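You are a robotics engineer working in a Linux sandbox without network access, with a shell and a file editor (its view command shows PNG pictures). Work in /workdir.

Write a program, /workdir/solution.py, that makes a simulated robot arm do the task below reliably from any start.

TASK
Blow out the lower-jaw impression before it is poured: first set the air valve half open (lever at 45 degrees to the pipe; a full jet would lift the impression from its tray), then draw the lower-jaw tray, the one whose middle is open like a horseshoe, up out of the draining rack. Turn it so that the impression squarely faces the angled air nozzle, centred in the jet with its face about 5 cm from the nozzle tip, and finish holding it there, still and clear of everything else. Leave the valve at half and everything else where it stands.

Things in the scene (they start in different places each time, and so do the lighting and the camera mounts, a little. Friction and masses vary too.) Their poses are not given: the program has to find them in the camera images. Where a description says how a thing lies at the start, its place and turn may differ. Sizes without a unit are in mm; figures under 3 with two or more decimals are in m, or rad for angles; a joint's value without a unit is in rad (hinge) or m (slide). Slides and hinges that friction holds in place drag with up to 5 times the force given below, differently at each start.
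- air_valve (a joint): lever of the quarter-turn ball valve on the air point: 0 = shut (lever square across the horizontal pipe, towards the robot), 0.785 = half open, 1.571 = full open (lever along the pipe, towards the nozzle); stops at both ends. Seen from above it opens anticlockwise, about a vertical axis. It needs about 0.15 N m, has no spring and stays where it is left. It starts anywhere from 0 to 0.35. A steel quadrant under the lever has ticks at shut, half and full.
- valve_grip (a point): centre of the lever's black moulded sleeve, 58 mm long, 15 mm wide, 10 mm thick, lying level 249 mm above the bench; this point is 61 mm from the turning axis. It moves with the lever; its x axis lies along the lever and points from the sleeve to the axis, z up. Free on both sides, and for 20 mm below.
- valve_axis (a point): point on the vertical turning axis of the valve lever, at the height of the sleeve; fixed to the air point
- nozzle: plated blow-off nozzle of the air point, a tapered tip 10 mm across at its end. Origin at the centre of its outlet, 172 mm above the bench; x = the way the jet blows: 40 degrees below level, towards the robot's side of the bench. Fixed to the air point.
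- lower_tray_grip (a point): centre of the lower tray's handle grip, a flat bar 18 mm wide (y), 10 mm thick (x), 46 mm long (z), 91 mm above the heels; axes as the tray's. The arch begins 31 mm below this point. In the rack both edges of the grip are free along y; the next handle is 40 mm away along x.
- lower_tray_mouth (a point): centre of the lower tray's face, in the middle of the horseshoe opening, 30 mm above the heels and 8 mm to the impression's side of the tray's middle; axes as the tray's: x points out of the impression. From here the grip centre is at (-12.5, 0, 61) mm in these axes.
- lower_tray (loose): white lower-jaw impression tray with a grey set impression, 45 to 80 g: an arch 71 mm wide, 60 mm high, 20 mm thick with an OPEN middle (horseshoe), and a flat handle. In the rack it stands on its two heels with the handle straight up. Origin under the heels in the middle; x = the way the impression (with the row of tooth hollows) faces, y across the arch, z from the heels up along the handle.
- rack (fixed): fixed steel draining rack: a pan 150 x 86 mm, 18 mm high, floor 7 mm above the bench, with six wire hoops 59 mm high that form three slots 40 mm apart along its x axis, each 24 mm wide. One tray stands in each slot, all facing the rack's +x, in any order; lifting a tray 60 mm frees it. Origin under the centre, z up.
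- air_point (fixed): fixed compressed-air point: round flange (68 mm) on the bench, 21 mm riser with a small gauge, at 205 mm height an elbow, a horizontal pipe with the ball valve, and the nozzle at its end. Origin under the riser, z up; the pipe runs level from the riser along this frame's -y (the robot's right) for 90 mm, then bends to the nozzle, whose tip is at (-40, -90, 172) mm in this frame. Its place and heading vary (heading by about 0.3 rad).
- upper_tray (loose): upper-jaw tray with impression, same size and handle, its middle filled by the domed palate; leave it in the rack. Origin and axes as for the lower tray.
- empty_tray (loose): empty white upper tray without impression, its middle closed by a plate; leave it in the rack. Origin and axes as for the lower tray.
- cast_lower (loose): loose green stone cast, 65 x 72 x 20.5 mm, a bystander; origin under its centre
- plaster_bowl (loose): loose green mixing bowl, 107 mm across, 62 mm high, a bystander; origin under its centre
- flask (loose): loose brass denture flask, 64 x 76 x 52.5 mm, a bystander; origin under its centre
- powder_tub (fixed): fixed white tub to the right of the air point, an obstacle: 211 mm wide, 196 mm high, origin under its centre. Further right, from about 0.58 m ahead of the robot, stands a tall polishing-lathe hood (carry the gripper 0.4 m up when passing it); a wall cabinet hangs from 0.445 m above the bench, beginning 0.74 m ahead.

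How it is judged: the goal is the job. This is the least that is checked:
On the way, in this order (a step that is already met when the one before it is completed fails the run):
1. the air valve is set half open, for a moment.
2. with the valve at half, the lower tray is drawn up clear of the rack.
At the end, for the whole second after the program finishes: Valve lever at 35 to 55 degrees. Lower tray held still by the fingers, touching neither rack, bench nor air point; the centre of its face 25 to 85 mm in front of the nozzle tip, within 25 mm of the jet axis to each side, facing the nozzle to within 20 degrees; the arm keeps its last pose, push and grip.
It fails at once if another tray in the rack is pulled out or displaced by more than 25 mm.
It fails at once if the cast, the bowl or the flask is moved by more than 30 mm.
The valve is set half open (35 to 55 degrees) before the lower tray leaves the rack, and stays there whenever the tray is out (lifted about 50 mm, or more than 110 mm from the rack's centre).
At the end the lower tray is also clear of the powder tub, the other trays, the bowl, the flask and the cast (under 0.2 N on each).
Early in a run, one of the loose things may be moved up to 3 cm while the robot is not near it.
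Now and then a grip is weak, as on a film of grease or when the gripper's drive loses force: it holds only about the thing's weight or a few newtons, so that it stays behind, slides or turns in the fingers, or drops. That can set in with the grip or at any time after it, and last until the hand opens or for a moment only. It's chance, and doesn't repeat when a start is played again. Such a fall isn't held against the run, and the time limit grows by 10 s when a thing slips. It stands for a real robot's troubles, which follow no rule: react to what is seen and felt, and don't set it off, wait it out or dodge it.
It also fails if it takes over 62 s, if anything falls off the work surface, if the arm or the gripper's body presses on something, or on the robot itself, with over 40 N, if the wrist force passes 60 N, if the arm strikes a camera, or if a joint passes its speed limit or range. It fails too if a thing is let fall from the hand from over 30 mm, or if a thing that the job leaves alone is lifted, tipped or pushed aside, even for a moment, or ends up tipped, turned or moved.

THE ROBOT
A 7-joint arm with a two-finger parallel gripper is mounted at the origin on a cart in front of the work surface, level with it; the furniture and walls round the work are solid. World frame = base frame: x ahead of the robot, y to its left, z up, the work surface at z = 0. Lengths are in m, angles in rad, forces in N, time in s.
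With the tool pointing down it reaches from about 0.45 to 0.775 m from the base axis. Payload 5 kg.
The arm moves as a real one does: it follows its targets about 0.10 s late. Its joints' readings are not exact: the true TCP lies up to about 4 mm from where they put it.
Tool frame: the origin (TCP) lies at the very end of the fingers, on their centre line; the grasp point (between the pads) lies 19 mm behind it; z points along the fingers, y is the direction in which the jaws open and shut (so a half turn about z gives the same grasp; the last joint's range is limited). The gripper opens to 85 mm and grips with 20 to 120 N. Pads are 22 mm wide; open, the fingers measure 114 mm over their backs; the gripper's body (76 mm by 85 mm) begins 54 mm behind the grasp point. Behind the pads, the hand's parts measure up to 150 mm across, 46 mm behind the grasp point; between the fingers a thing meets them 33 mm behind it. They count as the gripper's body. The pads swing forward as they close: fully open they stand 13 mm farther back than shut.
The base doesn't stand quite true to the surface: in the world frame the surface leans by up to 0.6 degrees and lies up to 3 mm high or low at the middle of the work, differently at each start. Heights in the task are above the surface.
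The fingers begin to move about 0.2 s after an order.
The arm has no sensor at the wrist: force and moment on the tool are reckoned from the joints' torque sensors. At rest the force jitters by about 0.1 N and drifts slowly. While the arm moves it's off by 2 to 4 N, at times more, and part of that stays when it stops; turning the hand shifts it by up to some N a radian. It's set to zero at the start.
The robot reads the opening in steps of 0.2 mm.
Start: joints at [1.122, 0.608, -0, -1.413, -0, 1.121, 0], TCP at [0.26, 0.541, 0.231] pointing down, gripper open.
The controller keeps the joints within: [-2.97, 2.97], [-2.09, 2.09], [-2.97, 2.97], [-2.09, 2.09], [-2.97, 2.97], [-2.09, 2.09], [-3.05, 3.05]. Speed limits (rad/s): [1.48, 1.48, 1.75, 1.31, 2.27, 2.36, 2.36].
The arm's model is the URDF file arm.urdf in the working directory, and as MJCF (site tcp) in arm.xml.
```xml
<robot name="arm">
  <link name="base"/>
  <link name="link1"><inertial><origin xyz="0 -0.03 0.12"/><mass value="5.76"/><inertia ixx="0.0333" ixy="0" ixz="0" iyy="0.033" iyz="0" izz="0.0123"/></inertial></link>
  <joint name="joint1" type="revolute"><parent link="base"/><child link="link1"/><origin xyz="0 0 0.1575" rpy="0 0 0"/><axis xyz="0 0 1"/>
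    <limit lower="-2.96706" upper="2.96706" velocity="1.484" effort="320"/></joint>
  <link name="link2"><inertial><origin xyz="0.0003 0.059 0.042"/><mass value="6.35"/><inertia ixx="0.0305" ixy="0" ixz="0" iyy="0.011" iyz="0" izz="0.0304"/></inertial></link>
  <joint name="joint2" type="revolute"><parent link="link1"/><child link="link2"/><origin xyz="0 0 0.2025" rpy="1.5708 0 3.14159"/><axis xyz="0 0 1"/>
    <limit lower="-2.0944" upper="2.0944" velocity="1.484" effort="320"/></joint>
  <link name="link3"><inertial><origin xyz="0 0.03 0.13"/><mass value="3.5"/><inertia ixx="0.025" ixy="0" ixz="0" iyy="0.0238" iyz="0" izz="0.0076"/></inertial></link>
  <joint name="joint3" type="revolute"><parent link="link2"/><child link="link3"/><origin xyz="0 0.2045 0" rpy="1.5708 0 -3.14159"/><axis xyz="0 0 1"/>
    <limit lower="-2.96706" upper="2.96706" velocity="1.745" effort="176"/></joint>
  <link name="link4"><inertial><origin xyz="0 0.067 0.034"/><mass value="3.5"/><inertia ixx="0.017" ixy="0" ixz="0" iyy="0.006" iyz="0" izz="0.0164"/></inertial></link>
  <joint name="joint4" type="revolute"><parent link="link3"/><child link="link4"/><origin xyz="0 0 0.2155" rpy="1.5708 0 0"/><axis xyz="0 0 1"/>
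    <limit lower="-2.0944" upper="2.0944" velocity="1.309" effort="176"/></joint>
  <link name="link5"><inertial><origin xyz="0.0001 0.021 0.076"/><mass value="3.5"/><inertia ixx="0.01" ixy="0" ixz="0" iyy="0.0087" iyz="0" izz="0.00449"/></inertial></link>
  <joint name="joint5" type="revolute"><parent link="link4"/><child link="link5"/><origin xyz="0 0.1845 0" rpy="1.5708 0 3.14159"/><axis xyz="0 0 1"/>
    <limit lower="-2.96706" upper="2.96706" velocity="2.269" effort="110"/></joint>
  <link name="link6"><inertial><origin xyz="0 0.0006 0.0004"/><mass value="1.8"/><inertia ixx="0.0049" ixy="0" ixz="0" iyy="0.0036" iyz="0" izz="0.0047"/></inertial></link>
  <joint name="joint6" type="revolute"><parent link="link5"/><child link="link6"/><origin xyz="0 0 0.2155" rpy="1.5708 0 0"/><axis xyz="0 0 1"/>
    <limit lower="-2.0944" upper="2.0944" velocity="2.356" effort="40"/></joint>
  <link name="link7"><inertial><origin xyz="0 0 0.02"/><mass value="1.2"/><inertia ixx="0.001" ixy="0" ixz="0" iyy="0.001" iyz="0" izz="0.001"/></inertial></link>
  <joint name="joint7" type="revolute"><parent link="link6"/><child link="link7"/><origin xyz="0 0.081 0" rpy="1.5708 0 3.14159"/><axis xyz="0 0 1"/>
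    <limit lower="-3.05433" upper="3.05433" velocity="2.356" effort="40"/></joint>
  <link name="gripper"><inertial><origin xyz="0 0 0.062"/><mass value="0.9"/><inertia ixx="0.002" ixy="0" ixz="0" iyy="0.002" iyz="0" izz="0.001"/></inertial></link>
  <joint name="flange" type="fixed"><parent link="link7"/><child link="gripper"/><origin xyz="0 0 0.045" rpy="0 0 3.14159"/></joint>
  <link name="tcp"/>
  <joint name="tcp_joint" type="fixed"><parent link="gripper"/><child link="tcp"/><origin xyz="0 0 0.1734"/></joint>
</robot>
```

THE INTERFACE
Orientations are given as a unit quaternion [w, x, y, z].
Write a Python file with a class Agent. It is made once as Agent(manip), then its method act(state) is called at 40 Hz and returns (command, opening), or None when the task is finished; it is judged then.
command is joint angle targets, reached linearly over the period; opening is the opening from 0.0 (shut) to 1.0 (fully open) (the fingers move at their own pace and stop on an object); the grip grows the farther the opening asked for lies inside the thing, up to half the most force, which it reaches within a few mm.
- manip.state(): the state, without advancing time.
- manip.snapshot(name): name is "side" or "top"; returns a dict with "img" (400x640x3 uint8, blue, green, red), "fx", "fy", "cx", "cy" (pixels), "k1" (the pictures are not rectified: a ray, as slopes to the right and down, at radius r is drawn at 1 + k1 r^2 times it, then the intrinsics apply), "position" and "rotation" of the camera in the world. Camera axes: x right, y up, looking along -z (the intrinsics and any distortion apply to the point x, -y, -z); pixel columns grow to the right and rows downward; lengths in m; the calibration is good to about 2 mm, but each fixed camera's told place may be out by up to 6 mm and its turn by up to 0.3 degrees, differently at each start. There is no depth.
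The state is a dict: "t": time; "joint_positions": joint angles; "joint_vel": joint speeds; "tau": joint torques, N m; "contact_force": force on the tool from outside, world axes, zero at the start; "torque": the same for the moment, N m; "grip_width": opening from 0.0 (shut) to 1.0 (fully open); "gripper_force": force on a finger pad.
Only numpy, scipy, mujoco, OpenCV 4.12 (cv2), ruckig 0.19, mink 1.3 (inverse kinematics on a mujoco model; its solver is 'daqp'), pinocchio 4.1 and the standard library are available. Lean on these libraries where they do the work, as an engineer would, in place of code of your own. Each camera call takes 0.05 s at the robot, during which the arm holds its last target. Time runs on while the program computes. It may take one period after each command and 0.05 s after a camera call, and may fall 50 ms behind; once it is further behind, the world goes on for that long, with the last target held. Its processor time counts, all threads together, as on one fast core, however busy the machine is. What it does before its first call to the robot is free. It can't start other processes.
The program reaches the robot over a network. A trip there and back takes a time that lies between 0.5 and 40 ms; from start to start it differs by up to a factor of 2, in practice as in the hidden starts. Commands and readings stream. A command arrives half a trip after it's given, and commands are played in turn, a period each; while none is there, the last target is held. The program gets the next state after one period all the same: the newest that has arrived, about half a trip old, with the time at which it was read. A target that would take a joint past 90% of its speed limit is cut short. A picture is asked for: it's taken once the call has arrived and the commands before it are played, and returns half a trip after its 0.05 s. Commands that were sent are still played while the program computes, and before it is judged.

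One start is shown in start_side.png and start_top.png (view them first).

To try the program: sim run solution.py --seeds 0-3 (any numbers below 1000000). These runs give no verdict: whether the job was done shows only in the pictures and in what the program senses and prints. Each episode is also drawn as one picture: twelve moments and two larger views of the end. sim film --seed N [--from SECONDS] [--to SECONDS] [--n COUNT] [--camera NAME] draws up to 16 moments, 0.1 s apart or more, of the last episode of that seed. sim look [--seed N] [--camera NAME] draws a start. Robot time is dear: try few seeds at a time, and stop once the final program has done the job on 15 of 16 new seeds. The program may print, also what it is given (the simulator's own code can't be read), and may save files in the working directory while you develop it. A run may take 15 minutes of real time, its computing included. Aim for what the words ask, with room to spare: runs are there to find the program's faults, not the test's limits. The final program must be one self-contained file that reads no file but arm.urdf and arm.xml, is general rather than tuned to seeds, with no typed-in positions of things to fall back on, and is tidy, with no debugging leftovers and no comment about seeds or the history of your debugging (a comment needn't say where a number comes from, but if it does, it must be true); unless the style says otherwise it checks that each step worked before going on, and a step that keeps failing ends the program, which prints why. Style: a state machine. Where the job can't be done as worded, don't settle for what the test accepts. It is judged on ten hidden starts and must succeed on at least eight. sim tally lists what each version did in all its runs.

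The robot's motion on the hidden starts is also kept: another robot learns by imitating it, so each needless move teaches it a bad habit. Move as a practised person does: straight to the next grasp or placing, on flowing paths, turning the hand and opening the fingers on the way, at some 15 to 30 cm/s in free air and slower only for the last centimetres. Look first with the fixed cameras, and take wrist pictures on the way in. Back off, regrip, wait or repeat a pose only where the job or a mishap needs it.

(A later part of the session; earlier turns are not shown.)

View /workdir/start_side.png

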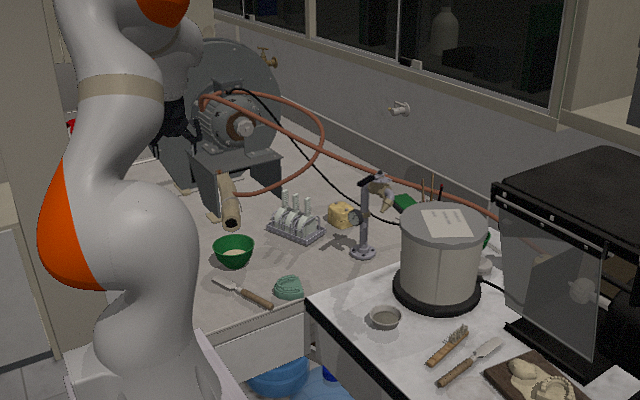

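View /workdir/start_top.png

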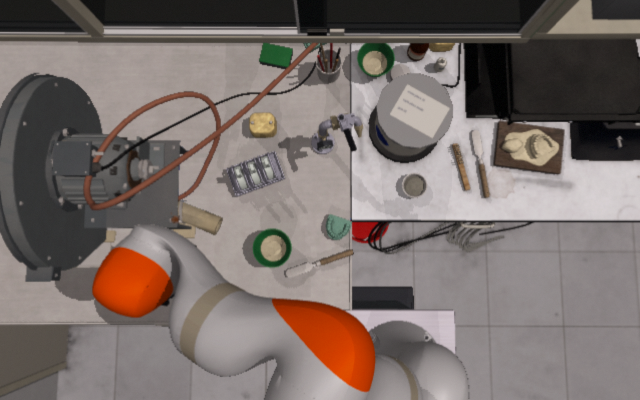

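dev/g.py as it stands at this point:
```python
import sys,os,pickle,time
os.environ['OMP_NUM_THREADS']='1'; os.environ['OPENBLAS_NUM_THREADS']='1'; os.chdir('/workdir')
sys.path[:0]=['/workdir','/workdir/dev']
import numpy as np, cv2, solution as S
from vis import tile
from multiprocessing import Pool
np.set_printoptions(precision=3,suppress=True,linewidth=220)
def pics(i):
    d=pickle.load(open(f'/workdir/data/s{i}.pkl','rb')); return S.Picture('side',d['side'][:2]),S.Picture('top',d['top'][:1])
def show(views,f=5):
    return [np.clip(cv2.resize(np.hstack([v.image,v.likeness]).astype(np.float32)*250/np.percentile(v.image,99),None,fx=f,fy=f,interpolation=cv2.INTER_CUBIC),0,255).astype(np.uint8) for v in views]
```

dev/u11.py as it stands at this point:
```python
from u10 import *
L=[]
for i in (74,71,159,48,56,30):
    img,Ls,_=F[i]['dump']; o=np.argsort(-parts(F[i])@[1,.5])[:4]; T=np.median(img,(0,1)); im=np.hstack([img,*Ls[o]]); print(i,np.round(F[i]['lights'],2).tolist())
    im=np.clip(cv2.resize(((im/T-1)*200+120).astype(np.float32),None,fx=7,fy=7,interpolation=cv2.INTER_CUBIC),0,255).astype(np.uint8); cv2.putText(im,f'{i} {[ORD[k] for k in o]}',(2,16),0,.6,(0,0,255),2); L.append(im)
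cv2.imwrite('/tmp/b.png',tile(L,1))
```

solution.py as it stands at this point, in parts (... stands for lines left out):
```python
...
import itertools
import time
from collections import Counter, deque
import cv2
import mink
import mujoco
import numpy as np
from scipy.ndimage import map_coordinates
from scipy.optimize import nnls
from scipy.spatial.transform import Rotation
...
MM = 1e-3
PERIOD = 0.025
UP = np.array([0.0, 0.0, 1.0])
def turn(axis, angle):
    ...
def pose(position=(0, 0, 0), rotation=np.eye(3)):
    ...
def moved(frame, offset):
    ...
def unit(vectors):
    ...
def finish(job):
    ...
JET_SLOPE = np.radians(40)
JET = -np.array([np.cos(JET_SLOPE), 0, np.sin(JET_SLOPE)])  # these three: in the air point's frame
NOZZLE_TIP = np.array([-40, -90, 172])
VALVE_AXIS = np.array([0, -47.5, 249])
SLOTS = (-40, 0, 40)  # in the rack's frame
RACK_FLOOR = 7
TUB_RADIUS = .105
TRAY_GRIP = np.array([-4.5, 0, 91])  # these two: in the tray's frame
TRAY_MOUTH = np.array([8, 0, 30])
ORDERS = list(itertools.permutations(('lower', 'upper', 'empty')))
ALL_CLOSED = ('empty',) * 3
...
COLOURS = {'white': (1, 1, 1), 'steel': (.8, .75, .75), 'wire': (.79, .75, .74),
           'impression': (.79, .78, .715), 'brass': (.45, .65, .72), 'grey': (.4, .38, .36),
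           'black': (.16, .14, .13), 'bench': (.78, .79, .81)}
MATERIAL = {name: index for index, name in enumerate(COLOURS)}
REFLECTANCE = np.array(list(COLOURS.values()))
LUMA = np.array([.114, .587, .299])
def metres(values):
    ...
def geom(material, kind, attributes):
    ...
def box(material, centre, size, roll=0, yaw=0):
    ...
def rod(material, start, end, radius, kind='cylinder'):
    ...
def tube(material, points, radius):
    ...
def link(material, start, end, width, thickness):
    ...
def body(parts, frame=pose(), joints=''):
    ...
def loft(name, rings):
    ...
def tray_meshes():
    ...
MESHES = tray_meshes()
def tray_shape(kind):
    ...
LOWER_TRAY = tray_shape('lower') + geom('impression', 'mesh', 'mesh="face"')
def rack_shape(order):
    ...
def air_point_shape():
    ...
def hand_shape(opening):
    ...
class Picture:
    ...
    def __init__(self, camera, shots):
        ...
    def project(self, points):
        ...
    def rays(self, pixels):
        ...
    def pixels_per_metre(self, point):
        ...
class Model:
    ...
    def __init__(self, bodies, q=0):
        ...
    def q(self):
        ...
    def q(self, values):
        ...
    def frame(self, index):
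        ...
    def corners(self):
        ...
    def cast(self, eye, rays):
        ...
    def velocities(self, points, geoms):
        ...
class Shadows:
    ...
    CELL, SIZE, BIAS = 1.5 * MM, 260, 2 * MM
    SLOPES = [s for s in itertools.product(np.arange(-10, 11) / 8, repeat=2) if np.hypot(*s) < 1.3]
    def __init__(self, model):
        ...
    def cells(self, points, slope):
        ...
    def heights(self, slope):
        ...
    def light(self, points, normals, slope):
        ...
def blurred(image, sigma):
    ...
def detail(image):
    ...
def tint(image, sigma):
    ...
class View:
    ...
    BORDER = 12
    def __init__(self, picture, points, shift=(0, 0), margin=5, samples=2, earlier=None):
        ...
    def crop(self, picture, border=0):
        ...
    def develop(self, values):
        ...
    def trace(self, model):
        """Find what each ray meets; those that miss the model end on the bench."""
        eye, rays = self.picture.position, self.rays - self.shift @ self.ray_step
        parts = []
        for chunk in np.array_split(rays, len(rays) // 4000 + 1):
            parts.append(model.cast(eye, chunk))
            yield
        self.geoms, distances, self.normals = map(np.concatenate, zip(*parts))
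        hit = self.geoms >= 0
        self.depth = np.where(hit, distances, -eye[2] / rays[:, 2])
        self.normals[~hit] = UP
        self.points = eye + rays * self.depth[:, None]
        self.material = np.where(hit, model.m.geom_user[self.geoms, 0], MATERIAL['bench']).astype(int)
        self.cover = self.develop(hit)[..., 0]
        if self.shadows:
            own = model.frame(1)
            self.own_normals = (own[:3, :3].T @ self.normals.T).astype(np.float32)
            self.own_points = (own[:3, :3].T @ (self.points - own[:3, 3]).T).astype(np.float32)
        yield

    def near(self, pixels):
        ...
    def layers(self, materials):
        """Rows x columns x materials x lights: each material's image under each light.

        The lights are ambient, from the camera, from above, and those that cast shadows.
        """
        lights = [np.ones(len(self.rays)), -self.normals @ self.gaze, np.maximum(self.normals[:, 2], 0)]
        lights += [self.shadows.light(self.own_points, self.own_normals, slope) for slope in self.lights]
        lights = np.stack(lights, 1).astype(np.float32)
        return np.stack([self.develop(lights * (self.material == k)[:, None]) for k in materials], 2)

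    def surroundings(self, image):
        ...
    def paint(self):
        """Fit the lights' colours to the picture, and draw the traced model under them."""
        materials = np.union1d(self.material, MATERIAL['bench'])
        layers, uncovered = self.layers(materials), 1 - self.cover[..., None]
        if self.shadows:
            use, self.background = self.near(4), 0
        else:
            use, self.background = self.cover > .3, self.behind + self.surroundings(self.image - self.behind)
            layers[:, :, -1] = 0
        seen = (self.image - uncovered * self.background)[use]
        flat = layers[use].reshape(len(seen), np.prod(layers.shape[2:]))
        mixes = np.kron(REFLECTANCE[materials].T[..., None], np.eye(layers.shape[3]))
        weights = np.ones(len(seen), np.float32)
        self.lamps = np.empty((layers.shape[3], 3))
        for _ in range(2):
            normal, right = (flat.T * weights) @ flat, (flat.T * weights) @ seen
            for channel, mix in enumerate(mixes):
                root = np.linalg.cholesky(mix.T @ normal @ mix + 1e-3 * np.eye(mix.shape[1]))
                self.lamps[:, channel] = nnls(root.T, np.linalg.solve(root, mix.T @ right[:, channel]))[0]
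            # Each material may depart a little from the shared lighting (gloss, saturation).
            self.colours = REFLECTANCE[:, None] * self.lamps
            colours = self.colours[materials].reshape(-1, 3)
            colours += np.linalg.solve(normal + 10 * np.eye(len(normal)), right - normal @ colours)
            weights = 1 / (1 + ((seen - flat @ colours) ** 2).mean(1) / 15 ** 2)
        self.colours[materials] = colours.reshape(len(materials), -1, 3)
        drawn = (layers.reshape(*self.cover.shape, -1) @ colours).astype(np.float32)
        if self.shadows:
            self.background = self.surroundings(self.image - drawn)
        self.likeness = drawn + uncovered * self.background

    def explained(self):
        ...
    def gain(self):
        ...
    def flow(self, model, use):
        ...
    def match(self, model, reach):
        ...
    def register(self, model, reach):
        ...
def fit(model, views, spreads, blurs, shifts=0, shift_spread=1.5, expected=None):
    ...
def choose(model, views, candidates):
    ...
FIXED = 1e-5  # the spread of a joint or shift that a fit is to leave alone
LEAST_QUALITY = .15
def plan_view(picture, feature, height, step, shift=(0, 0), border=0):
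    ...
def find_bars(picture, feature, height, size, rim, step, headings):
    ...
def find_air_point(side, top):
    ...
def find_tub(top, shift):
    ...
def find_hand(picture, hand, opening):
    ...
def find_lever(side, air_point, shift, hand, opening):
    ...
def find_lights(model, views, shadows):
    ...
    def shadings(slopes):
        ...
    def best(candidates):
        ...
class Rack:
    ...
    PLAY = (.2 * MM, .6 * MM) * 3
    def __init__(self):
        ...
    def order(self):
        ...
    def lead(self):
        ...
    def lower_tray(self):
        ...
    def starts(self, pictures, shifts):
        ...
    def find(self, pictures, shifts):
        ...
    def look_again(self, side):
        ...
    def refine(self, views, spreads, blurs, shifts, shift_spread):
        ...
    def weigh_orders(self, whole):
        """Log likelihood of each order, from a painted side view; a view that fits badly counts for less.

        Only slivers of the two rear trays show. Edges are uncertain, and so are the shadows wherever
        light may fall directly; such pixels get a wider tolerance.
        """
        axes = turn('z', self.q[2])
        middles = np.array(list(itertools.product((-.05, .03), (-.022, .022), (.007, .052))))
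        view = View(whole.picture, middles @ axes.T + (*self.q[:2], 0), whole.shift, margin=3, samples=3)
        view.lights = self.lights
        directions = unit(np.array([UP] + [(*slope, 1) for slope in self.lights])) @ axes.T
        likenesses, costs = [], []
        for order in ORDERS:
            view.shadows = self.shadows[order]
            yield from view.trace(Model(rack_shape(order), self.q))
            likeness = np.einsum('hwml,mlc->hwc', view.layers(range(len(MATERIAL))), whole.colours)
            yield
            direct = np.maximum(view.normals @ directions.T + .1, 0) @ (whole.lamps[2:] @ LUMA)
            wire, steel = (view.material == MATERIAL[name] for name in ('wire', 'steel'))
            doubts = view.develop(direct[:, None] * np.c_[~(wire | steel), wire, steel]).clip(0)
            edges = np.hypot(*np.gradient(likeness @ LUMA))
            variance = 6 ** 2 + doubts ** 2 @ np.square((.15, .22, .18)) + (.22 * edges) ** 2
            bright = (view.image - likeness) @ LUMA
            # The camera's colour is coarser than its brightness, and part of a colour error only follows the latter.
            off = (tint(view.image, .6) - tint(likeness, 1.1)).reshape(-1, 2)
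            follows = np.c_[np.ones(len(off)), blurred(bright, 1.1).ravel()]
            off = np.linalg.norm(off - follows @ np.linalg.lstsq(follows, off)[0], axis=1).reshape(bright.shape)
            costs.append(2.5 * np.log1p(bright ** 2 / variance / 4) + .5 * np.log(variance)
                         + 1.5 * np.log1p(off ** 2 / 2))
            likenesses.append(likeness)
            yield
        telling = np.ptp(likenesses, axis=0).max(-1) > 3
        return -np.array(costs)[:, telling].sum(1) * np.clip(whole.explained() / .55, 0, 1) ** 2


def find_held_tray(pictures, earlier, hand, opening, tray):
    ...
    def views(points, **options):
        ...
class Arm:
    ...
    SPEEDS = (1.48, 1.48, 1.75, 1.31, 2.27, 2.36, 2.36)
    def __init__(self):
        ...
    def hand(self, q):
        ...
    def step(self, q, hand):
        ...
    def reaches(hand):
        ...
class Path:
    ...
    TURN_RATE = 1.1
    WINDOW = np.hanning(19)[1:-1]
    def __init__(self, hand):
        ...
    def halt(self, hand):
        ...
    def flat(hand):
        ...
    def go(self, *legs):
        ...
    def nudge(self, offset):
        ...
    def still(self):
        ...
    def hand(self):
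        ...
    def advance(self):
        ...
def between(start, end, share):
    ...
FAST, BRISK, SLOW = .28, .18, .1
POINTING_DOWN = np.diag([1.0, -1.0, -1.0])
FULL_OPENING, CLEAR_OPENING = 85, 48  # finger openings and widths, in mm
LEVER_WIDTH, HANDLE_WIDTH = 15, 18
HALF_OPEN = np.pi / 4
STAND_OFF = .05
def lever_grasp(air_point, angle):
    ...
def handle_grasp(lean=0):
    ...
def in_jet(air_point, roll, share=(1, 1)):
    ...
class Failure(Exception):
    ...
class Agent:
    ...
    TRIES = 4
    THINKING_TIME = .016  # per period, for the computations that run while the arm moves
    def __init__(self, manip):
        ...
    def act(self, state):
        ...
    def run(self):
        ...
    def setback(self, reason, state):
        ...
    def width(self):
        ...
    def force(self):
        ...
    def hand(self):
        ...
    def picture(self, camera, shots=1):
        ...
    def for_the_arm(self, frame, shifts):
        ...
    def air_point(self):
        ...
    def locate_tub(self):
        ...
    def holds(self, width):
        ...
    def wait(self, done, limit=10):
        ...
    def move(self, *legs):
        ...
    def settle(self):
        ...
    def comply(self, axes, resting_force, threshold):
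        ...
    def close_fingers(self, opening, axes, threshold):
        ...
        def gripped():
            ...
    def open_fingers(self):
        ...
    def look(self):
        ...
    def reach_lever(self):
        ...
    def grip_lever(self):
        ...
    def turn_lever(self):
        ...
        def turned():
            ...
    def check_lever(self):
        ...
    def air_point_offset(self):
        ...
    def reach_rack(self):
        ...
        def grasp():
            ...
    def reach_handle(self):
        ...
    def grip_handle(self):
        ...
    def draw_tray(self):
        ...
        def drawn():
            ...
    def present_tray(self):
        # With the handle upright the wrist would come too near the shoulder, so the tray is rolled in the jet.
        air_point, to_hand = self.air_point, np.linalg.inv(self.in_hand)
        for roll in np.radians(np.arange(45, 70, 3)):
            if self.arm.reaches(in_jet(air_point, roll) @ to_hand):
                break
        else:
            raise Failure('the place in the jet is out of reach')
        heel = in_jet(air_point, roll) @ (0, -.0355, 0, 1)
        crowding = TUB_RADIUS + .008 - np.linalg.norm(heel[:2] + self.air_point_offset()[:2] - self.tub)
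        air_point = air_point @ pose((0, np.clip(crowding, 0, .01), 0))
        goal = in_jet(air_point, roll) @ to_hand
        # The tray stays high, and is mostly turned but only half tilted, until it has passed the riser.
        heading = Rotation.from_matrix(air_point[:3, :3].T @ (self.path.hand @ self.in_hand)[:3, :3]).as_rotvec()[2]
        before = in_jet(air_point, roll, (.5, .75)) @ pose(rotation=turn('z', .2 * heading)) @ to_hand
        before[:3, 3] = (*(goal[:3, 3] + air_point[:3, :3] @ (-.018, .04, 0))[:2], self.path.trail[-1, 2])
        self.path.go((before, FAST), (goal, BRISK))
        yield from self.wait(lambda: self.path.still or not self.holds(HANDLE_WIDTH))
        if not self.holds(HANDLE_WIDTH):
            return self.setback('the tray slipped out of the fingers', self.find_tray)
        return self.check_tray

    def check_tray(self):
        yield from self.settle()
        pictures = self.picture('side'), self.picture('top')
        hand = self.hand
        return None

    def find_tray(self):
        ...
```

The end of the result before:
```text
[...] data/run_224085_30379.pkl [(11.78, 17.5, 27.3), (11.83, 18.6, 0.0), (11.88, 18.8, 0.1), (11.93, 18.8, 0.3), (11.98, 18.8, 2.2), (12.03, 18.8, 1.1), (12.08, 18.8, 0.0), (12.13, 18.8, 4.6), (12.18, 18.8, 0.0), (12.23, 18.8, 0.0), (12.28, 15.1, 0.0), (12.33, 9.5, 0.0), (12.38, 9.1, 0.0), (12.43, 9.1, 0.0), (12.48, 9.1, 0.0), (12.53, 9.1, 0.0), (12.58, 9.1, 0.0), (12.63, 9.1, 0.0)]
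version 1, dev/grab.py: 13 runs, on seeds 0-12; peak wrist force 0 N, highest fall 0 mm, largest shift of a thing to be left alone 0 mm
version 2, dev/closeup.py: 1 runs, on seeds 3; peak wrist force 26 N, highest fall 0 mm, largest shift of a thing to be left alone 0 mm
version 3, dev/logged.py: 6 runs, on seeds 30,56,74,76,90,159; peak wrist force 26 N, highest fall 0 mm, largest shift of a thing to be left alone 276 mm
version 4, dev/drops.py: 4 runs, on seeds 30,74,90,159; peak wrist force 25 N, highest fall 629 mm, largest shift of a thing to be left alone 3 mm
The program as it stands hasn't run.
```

```bash
cd /workdir && export OMP_NUM_THREADS=1 && cat > dev/v10.py <<'E'
from g import *
log,shots,keep=pickle.load(open('data/run_223581_6964.pkl','rb')); arm=S.Arm(); L=[]
print(keep['rack'],S.ORDERS)
R=keep['rack']['q']
for n,cam,st,sh in shots:
    P=S.Picture(cam,[sh])
    cs=[np.array([*R[:2],.05])]+([(arm.hand(st['joint_positions'])@(0,0,.04,1))[:3]] if n=='check_tray' and cam=='top' else [])
    for c in cs:
        c=P.project(c).astype(int); im=P.image[c[1]-32:c[1]+32,c[0]-36:c[0]+36]; im=np.clip(cv2.resize((im-np.percentile(im,2))*250/(np.percentile(im,99.5)-np.percentile(im,2)),None,fx=7,fy=7,interpolation=cv2.INTER_CUBIC),0,255).astype(np.uint8); cv2.putText(im,n,(3,14),0,.5,(0,0,255)); L.append(im)
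cv2.imwrite('/tmp/b.png',tile(L,3))
E
python dev/v10.py
```

View /tmp/b.png

```text
{'q': array([ 0.529,  0.356,  2.029,  0.001, -0.001, -0.   , -0.001, -0.   , -0.   ]), 'shifts': array([[-0.331,  0.665],
       [-0.083, -0.463]]), 'lights': [(np.float64(1.125), np.float64(-0.4583333333333333)), (np.float64(-0.5416666666666666), np.float64(-0.375)), (np.float64(1.125), np.float64(-0.625))], 'evidence': array([-2332.145, -2247.504, -1910.906, -1930.528, -2090.493, -2195.359]), 'quality': np.float32(0.5906732)} [('lower', 'upper', 'empty'), ('lower', 'empty', 'upper'), ('upper', 'lower', 'empty'), ('upper', 'empty', 'lower'), ('empty', 'lower', 'upper'), ('empty', 'upper', 'lower')]
```

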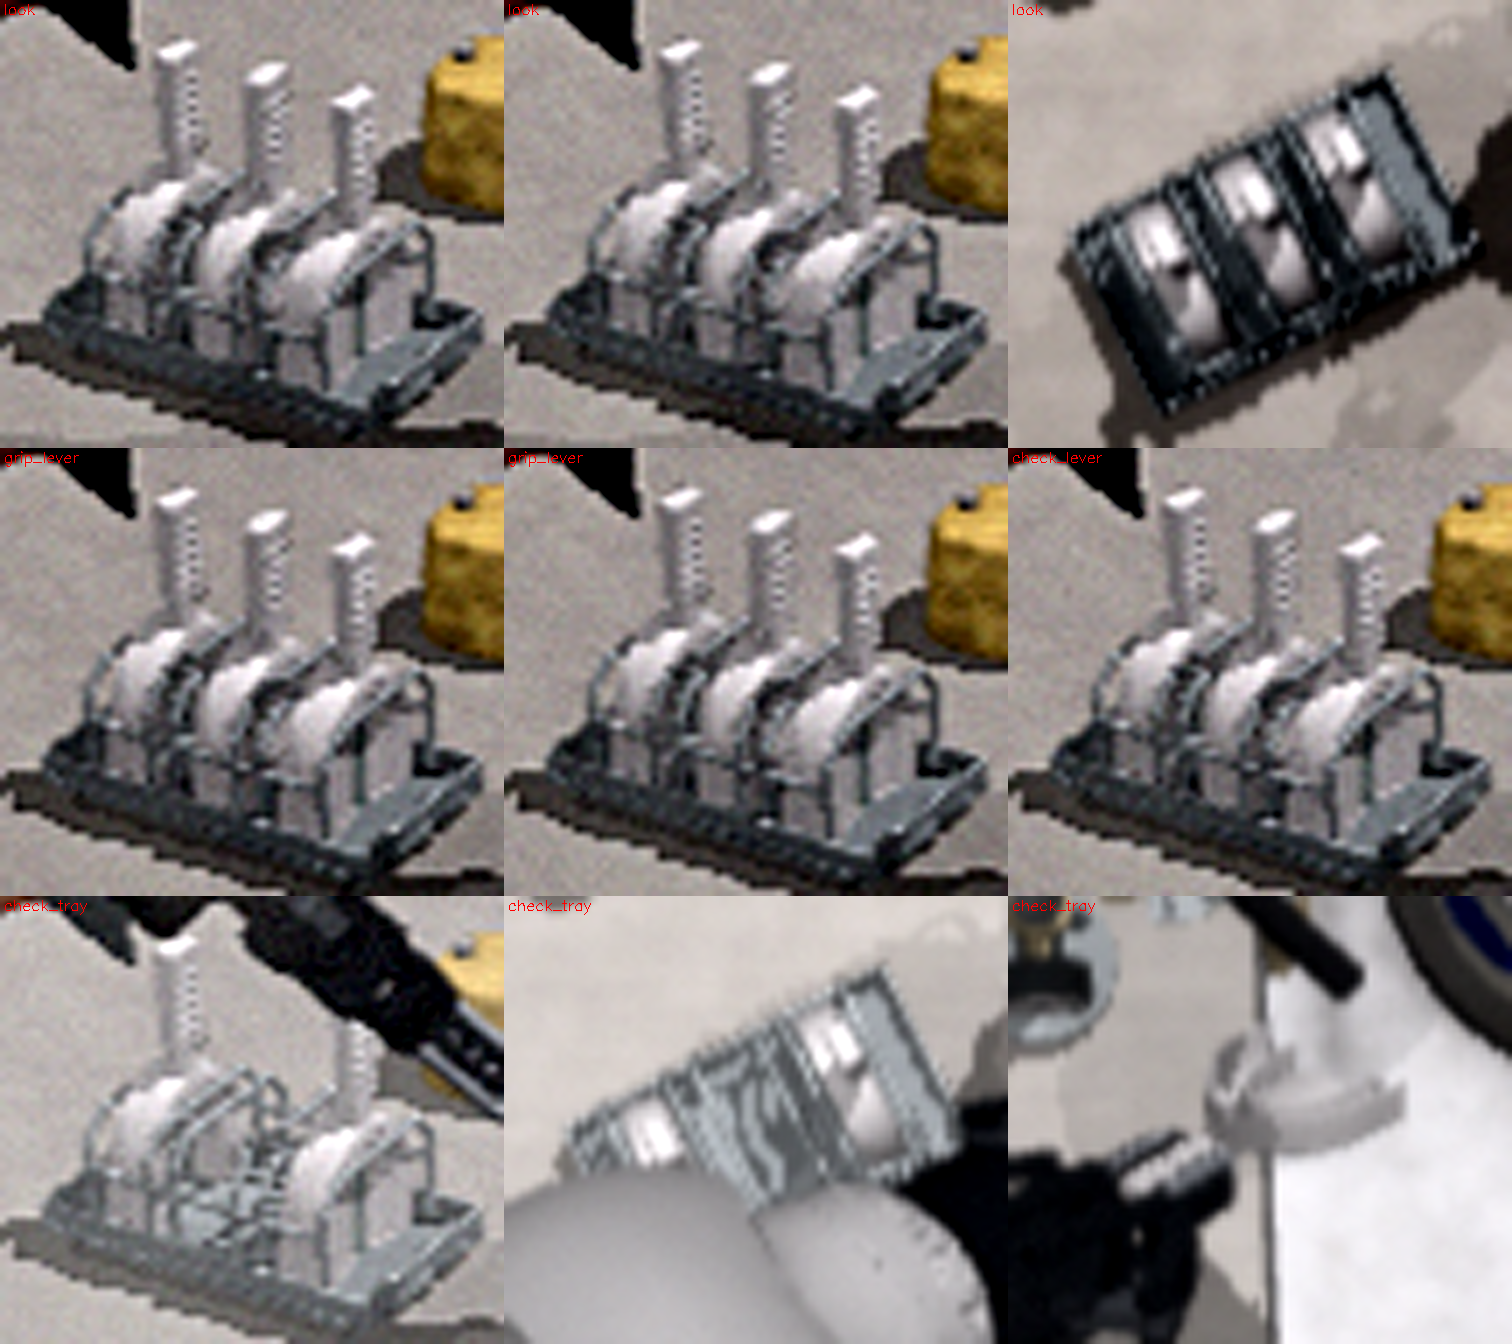

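```bash
cd /workdir && export OMP_NUM_THREADS=1 && cat > dev/v11.py <<'E'
from g import *
import inspect,textwrap
src=textwrap.dedent(inspect.getsource(S.Rack.weigh_orders)).replace("    telling =","    self.dbg=(view,likenesses,costs,whole)\n    telling =")
exec(src,S.__dict__); S.Rack.weigh_orders=S.weigh_orders
R=S.Rack(); L=[]
for i in map(int,sys.argv[1:]):
    P=pics(i); q,a,sh=S.finish(S.find_air_point(*P)); S.finish(R.find(P,sh)); v,lk,c,whole=R.dbg
    o=np.argsort(-R.evidence)[:2]; print(i,[S.ORDERS[k] for k in o],R.lead,np.array(R.lights).ravel(),(whole.lamps@S.LUMA))
    up=lambda im:np.clip(cv2.resize(im.astype(np.float32),None,fx=9,fy=9,interpolation=cv2.INTER_CUBIC),0,255).astype(np.uint8); k=250/np.percentile(v.image,99)
    d=c[o[0]]-c[o[1]]
    L+=[up(v.image*k),up(lk[o[0]]*k),up(lk[o[1]]*k),up(np.dstack([-d,0*d,d])*80)]
cv2.imwrite('/tmp/b.png',tile(L,4))
E
python dev/v11.py 56 30 74 132
```

View /tmp/b.png

```text
56 [('upper', 'empty', 'lower'), ('upper', 'lower', 'empty')] 13.321670147381383 [ 1.125 -0.5   -0.542 -0.375 -0.375  0.25 ] [51.606 77.846  0.    24.469 58.514 12.477]
30 [('empty', 'lower', 'upper'), ('empty', 'upper', 'lower')] 17.31155228275952 [-0.625  0.167  0.5    0.708 -0.542  0.   ] [ 18.689 136.381   0.     41.213   0.117  58.061]
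74 [('upper', 'lower', 'empty'), ('upper', 'empty', 'lower')] 18.582238670743664 [-0.417  0.5    1.083  0.542  1.042  0.625] [76.471 38.501  9.599 62.97   1.936  0.   ]
132 [('upper', 'empty', 'lower'), ('upper', 'lower', 'empty')] 21.40769561690331 [ 1.     0.75   1.167 -0.417  0.083  1.292] [65.541 47.959  6.953  4.618 11.882  0.914]
```

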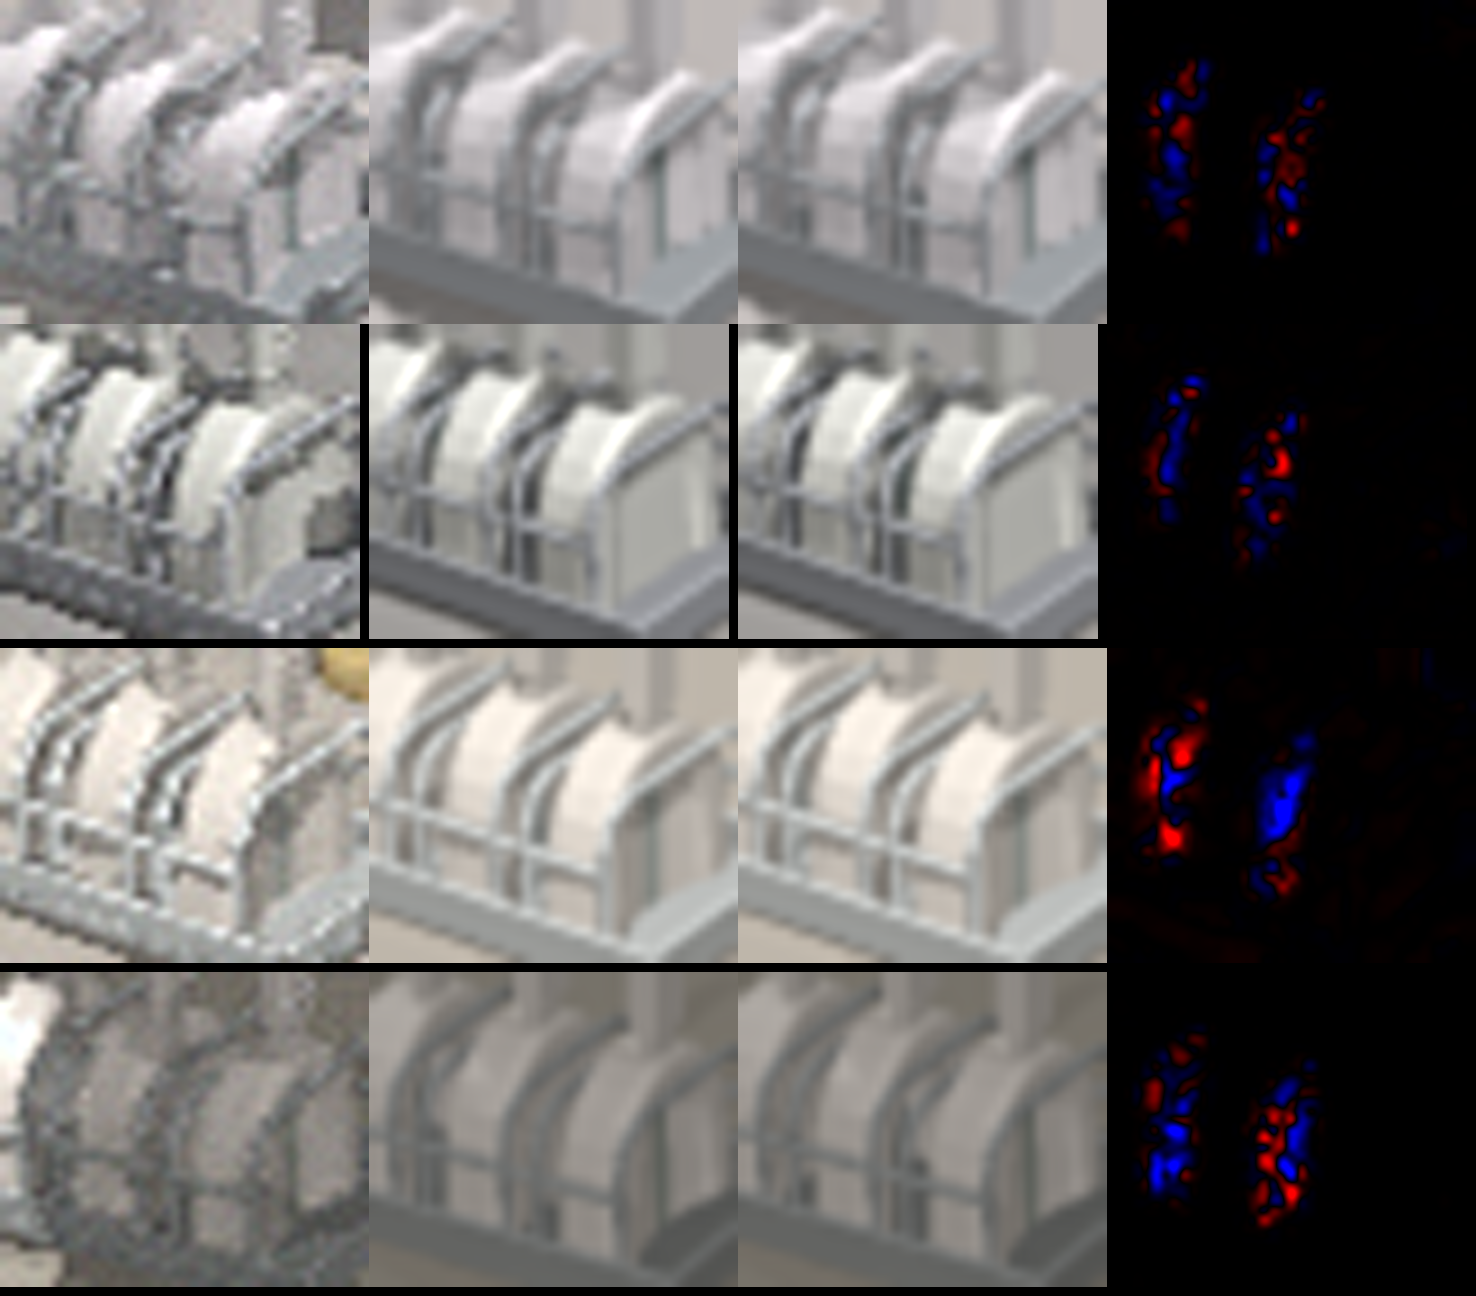

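```bash
cd /workdir && export OMP_NUM_THREADS=1 && cat > dev/v12.py <<'E'
from g import *
R=S.Rack()
def go(i):
    P=pics(i); q,a,sh=S.finish(S.find_air_point(*P)); S.finish(R.find(P,sh))
    return dict(air=a,ash=sh,q=R.q,shifts=R.shifts,lights=R.lights,evidence=R.evidence,quality=R.quality,lead=R.lead,order=R.order)
pickle.dump(Pool(4).map(go,range(165),1),open('dev/fit2.pkl','wb'))
E
python dev/v12.py; cat > dev/v13.py <<'E'
from g import *
F=pickle.load(open('dev/fit2.pkl','rb')); R=S.Rack()
def go(i):
    f=F[i]; out=[]; m=S.Model(S.rack_shape(f['order']),f['q'])
    for k,(P,sh) in enumerate(zip(pics(i),f['shifts'])):
        v=S.View(P,m.corners(),sh,margin=7,samples=3); v.shadows,v.lights=R.shadows[f['order']],f['lights']; S.finish(v.trace(m)); v.paint(); sc=np.percentile(v.likeness[v.cover>.5],90)
        row=[]
        for s in range(3):
            x,y=np.mgrid[-22:22:.5,-45:45:.5]*1e-3
            if k: z=(22+38*np.sqrt((1-(y/.034)**2).clip(0)))*1e-3+.007; pts=np.dstack([x+S.SLOTS[s]*1e-3,y,z])
            else:
                a=(y/.045+1)*1.1-.4; pts=np.dstack([x+S.SLOTS[s]*1e-3,.034*np.cos(a),.029+.038*np.sin(a)])
            T=m.frame(1); px=(P.project(pts@T[:3,:3].T+T[:3,3])+sh-v.low).astype(np.float32)
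            row.append([cv2.remap(im.astype(np.float32)/sc,px,None,cv2.INTER_CUBIC) for im in(v.image,v.image-v.likeness)])
        out.append(row)
    return np.array(out)
D=np.array(Pool(4).map(go,range(165))); K=np.array([f['order'] for f in F]); ok=np.array([f['lead']>40 for f in F]); L=[]; np.save('/tmp/D.npy',D)
up=lambda im:np.clip(cv2.resize(im.astype(np.float32),None,fx=2,fy=2),0,255).astype(np.uint8)
for k in(0,1):
    M={n:np.mean([D[ok&(K[:,s]==n),k,s].mean(0) for s in(1,2)],0) for n in('lower','upper','empty')}
    L+=[up(M[n][0]*220) for n in M]+[up(128+600*M[n][1]) for n in M]+[up(128+1200*(M[n][1]-M['lower'][1])) for n in('upper','empty')]+[up(128+600*D[:,k,1:,1].std((0,1)))]
cv2.imwrite('/tmp/b.png',tile(L,3)); print(pics(56)[1].position,pics(56)[0].position)
E
python dev/v13.py
```

View /tmp/b.png

```text
[0.323 0.226 1.508] [-0.101 -0.78   0.778]
```

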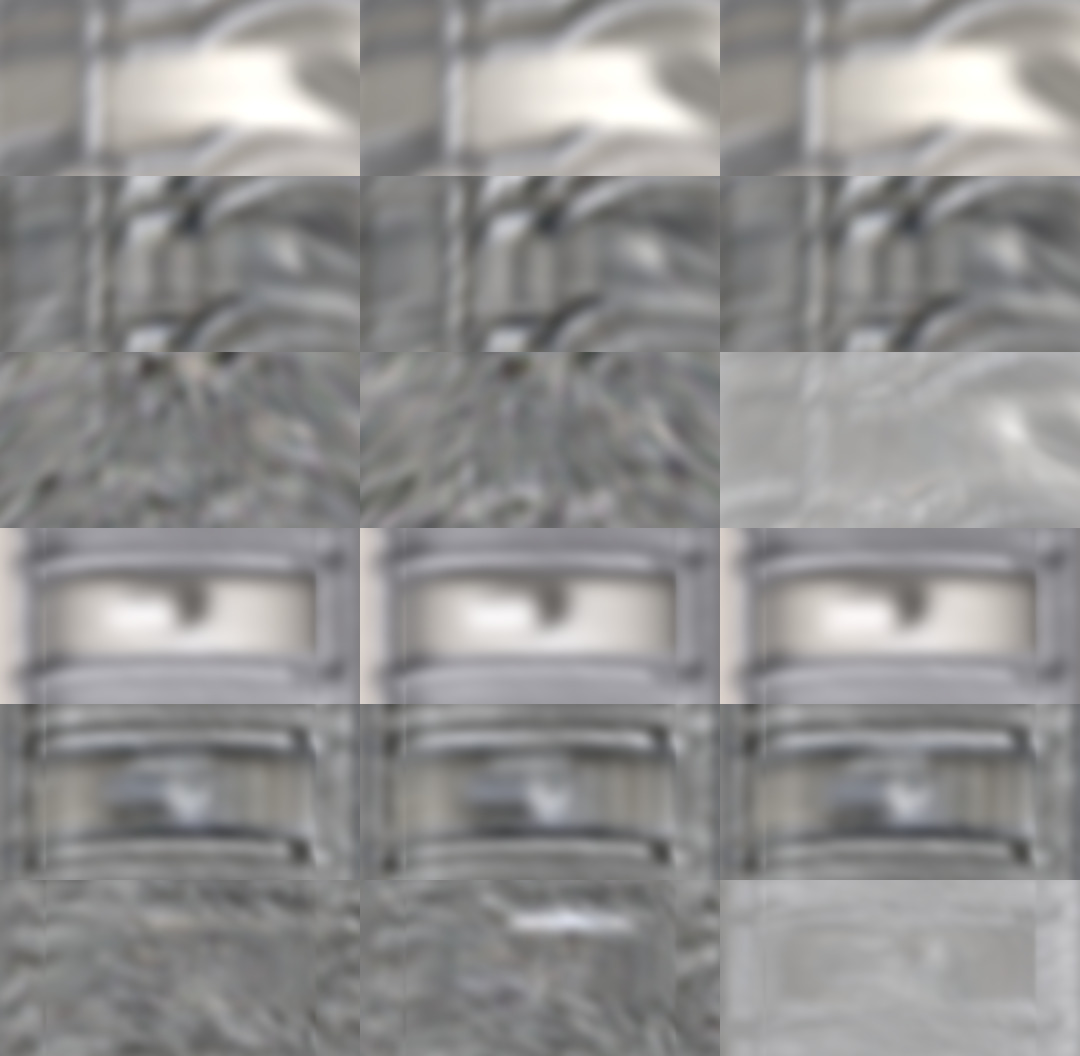

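```bash
cd /workdir && export OMP_NUM_THREADS=1 && cat > dev/v14.py <<'E'
from g import *
F=pickle.load(open('dev/fit2.pkl','rb')); D=np.load('/tmp/D.npy'); K=np.array([f['order'] for f in F]); ok=np.array([f['lead']>40 for f in F]); L=[]
up=lambda im:np.clip(cv2.resize(im.astype(np.float32),None,fx=2,fy=2),0,255).astype(np.uint8)
for s in range(3):
    M={n:D[ok&(K[:,s]==n),1,s].mean(0) for n in('lower','upper','empty')}
    for j in(0,1): L+=[up(128+800*(M[n][j]-M['lower'][j])) for n in('upper','empty')]
cv2.imwrite('/tmp/b.png',tile(L,4))
strip=D[:,1,:,1,19:24,80:130].mean((2,3,4))
for n in('lower','upper','empty'):
    for s in range(3): x=strip[ok&(K[:,s]==n),s]; print(n,s,len(x),x.mean().round(3),x.std().round(3))
for i in np.nonzero(~ok)[0]: print(i,K[i],F[i]['lead'].round(),strip[i])
E
python dev/v14.py
```

View /tmp/b.png

```text
lower 0 66 -0.04 0.047
lower 1 49 -0.041 0.04
lower 2 44 -0.03 0.052
upper 0 47 -0.039 0.035
upper 1 50 -0.031 0.035
upper 2 62 -0.021 0.035
empty 0 46 -0.021 0.052
empty 1 60 0.013 0.059
empty 2 53 0.029 0.052
30 ['empty' 'lower' 'upper'] 17.0 [-0.063 -0.05  -0.029]
56 ['upper' 'empty' 'lower'] 13.0 [-0.026 -0.047 -0.025]
74 ['upper' 'lower' 'empty'] 19.0 [-0.042 -0.059  0.031]
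90 ['upper' 'empty' 'lower'] 26.0 [-0.05   0.041  0.001]
132 ['upper' 'empty' 'lower'] 21.0 [0.046 0.006 0.048]
159 ['upper' 'empty' 'lower'] 38.0 [-0.075  0.051 -0.077]
```

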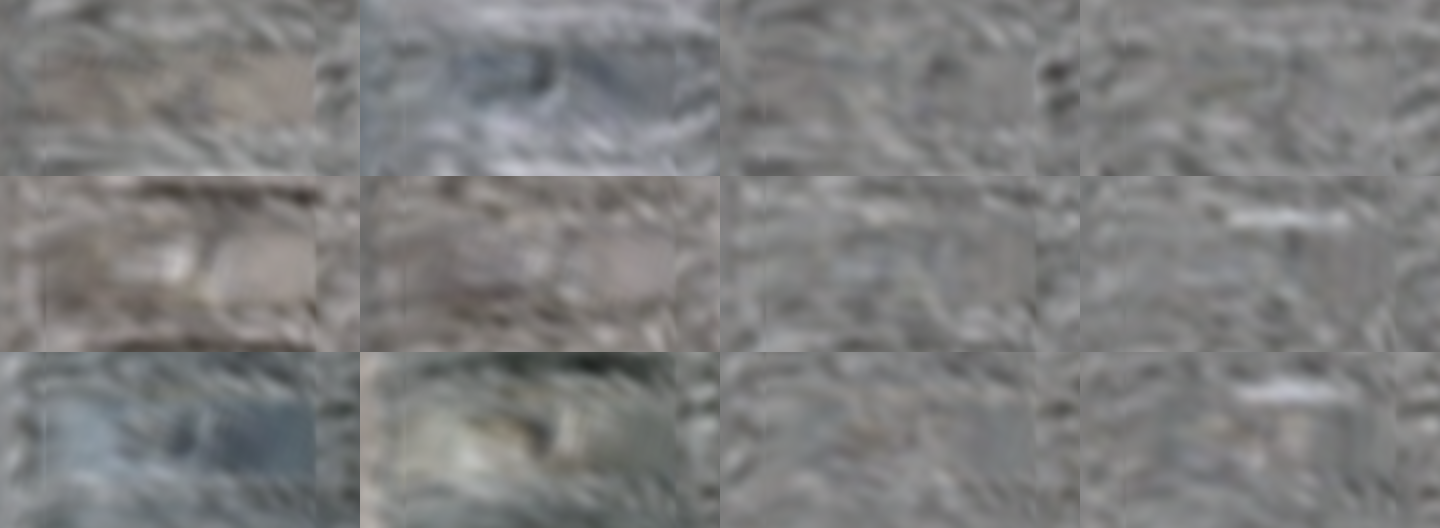

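```bash
cd /workdir && export OMP_NUM_THREADS=1 && cat > dev/v15.py <<'E'
from g import *
import glob
R=S.Rack(); T={'223578':(76,1),'223581':(56,2),'223714':(159,2),'223721':(74,1),'223722':(30,1),'223727':(90,2),'224075':(159,2),'224077':(90,2),'224083':(30,1),'224085':(74,1)}
def margin(e,s): m=np.array([o[s]=='lower' for o in S.ORDERS]); return round(e[m].max()-e[~m].max())
def go(fn):
    seed,s=T[fn[9:15]]; log,shots,keep=pickle.load(open(fn,'rb')); pic=lambda n,c:S.Picture(c,[x[3] for x in shots if x[:2]==(n,c)])
    P=pic('look','side'),pic('look','top'); S.finish(R.find(P,keep['air_shifts'])); out=[margin(R.evidence,s)]; q=R.q
    for n in('grip_lever','check_lever'):
        e=R.evidence.copy(); R.q=q; S.finish(R.look_again(pic(n,'side'))); out.append(margin(R.evidence-e,s))
    L=np.array(R.lights).ravel()
    P=pics(seed); S.finish(R.find(P,keep['air_shifts']))
    return seed,out,margin(R.evidence,s),L,np.abs(P[0].image-pic('look','side').image).mean()
for r in Pool(4).map(go,sorted(glob.glob('data/run_*.pkl'))): print(*r)
E
python dev/v15.py
```

```text
76 [54, 58, 52] 30 [-0.542 -1.167  0.292  1.292 -0.667 -1.042] 2.7116523
56 [-12, -8, -5] -5 [ 1.125 -0.458 -0.542 -0.375  1.125 -0.625] 2.8365552
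159 [40, 48, 48] 30 [-0.167  0.    -0.125  0.083 -0.375  0.375] 2.7577708
74 [24, 5, 15] 5 [-0.417  0.5    1.042  0.5    1.     0.625] 2.7657423
30 [30, 0, 13] 22 [-0.625  0.167  0.542  0.708 -0.583  0.375] 2.8505821
90 [27, 110, 96] 23 [ 1.167  0.667 -0.917  0.75   1.292 -0.125] 2.7729044
159 [40, 45, 45] 30 [-0.167  0.    -0.125  0.083 -0.375  0.375] 2.7577708
90 [27, 103, 94] 23 [ 1.167  0.667 -0.917  0.75   1.292 -0.125] 2.7729044
30 [30, -1, 13] 22 [-0.625  0.167  0.542  0.708 -0.583  0.375] 2.8505821
74 [24, 5, 16] 5 [-0.417  0.5    1.042  0.5    1.     0.625] 2.7657423
```

```bash
cd /workdir && export OMP_NUM_THREADS=1 && cat > dev/w.py <<'E'
# Tries variants of the renderer (text substitutions in solution.py) on the stored fits.
from g import *
import types,glob
F=pickle.load(open('dev/fit2.pkl','rb')); SRC=open('solution.py').read(); _c={}
def variant(subs):
    key=str(subs)
    if key not in _c:
        s=SRC
        for a,b in subs:
            assert a in s,a; s=s.replace(a,b)
        M=types.ModuleType('v'); exec(s,M.__dict__); R=M.Rack.__new__(M.Rack)
        if 'sh' not in _c: _c['sh']={o:S.Shadows(S.Model(S.rack_shape(o))) for o in [S.ALL_CLOSED]+S.ORDERS}
        for x in _c['sh'].values(): x.__class__=M.Shadows; x.maps={}
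        R.shadows=_c['sh']; sh=_c['sh']; _c.clear(); _c['sh']=sh; _c[key]=M,R
    return _c[key]
HARD=[i for i,f in enumerate(F) if f['lead']<110 and f['order'][0]!='lower']
def go(a):
    i,subs=a; M,R=variant(subs); f=F[i]; R.q,R.lights,R.evidence=f['q'],f['lights'],f['evidence']; P=pics(i); m=M.Model(M.rack_shape(f['order']),f['q'])
    views=[M.View(p,m.corners(),s,margin=7) for p,s in zip(P,f['shifts'])]
    M.finish(R.refine(views,(.05,.05,.5)+R.PLAY,(.5,.5),f['ash'],.3)); e=M.finish(R.weigh_orders(views[0])); s=f['order'].index('lower'); k=np.array([o[s]=='lower' for o in S.ORDERS])
    return e[k].max()-e[~k].max(),views[0].explained()
def test(V):
    with Pool(4) as pool:
        for n,subs in V.items():
            r=np.array(pool.map(go,[(i,subs) for i in HARD],1)); m=r[:,0]; o=np.argsort(m)[:7]
            print(f'{n:22s} expl {r[:,1].mean():.3f} median {np.median(m):.0f} rel {np.mean(np.exp(-4*m/np.median(m))):.4f}',[(HARD[k],round(m[k])) for k in o],flush=True)
E
cat > dev/w1.py <<'E'
from w import *
print(len(HARD))
A="        lights = np.stack(lights, 1).astype(np.float32)\n"
def spec(p,head=True):
    return [(A,f"""        if self.shadows:
            eye = -self.gaze @ self.own_axes
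            lights += [(lit > 0) * np.maximum(unit(unit(np.array([*slope, 1])) + eye) @ self.own_normals, 0) ** {p} for lit, slope in zip(lights[3:], self.lights)]
            lights += [lights[1].clip(0) ** {p}] * {head}
"""+A),("            own = model.frame(1)\n","            own = model.frame(1); self.own_axes = own[:3, :3]\n"),("whole.lamps[2:]","whole.lamps[2:6]")]
test({'base':[],'spec8':spec(8),'spec20':spec(20),'spec50':spec(50),'spec100':spec(100)})
E
time python dev/w1.py
```

```text
54
base                   expl 0.613 median 81 rel 0.0646 [(30, 13), (56, 14), (74, 19), (132, 21), (90, 24), (159, 38), (47, 42)]
spec8                  expl 0.615 median 85 rel 0.0768 [(30, 10), (56, 11), (74, 15), (132, 17), (90, 25), (159, 38), (100, 45)]
spec20                 expl 0.613 median 83 rel 0.0761 [(56, 8), (30, 10), (74, 17), (132, 17), (90, 25), (159, 38), (100, 46)]
spec50                 expl 0.613 median 85 rel 0.0781 [(56, 8), (30, 11), (74, 16), (132, 18), (90, 23), (159, 39), (100, 40)]
spec100                expl 0.613 median 83 rel 0.0723 [(56, 9), (30, 11), (132, 19), (74, 20), (90, 24), (159, 39), (47, 43)]

real	1m5.232s
user	4m8.371s
sys	0m1.803s
```

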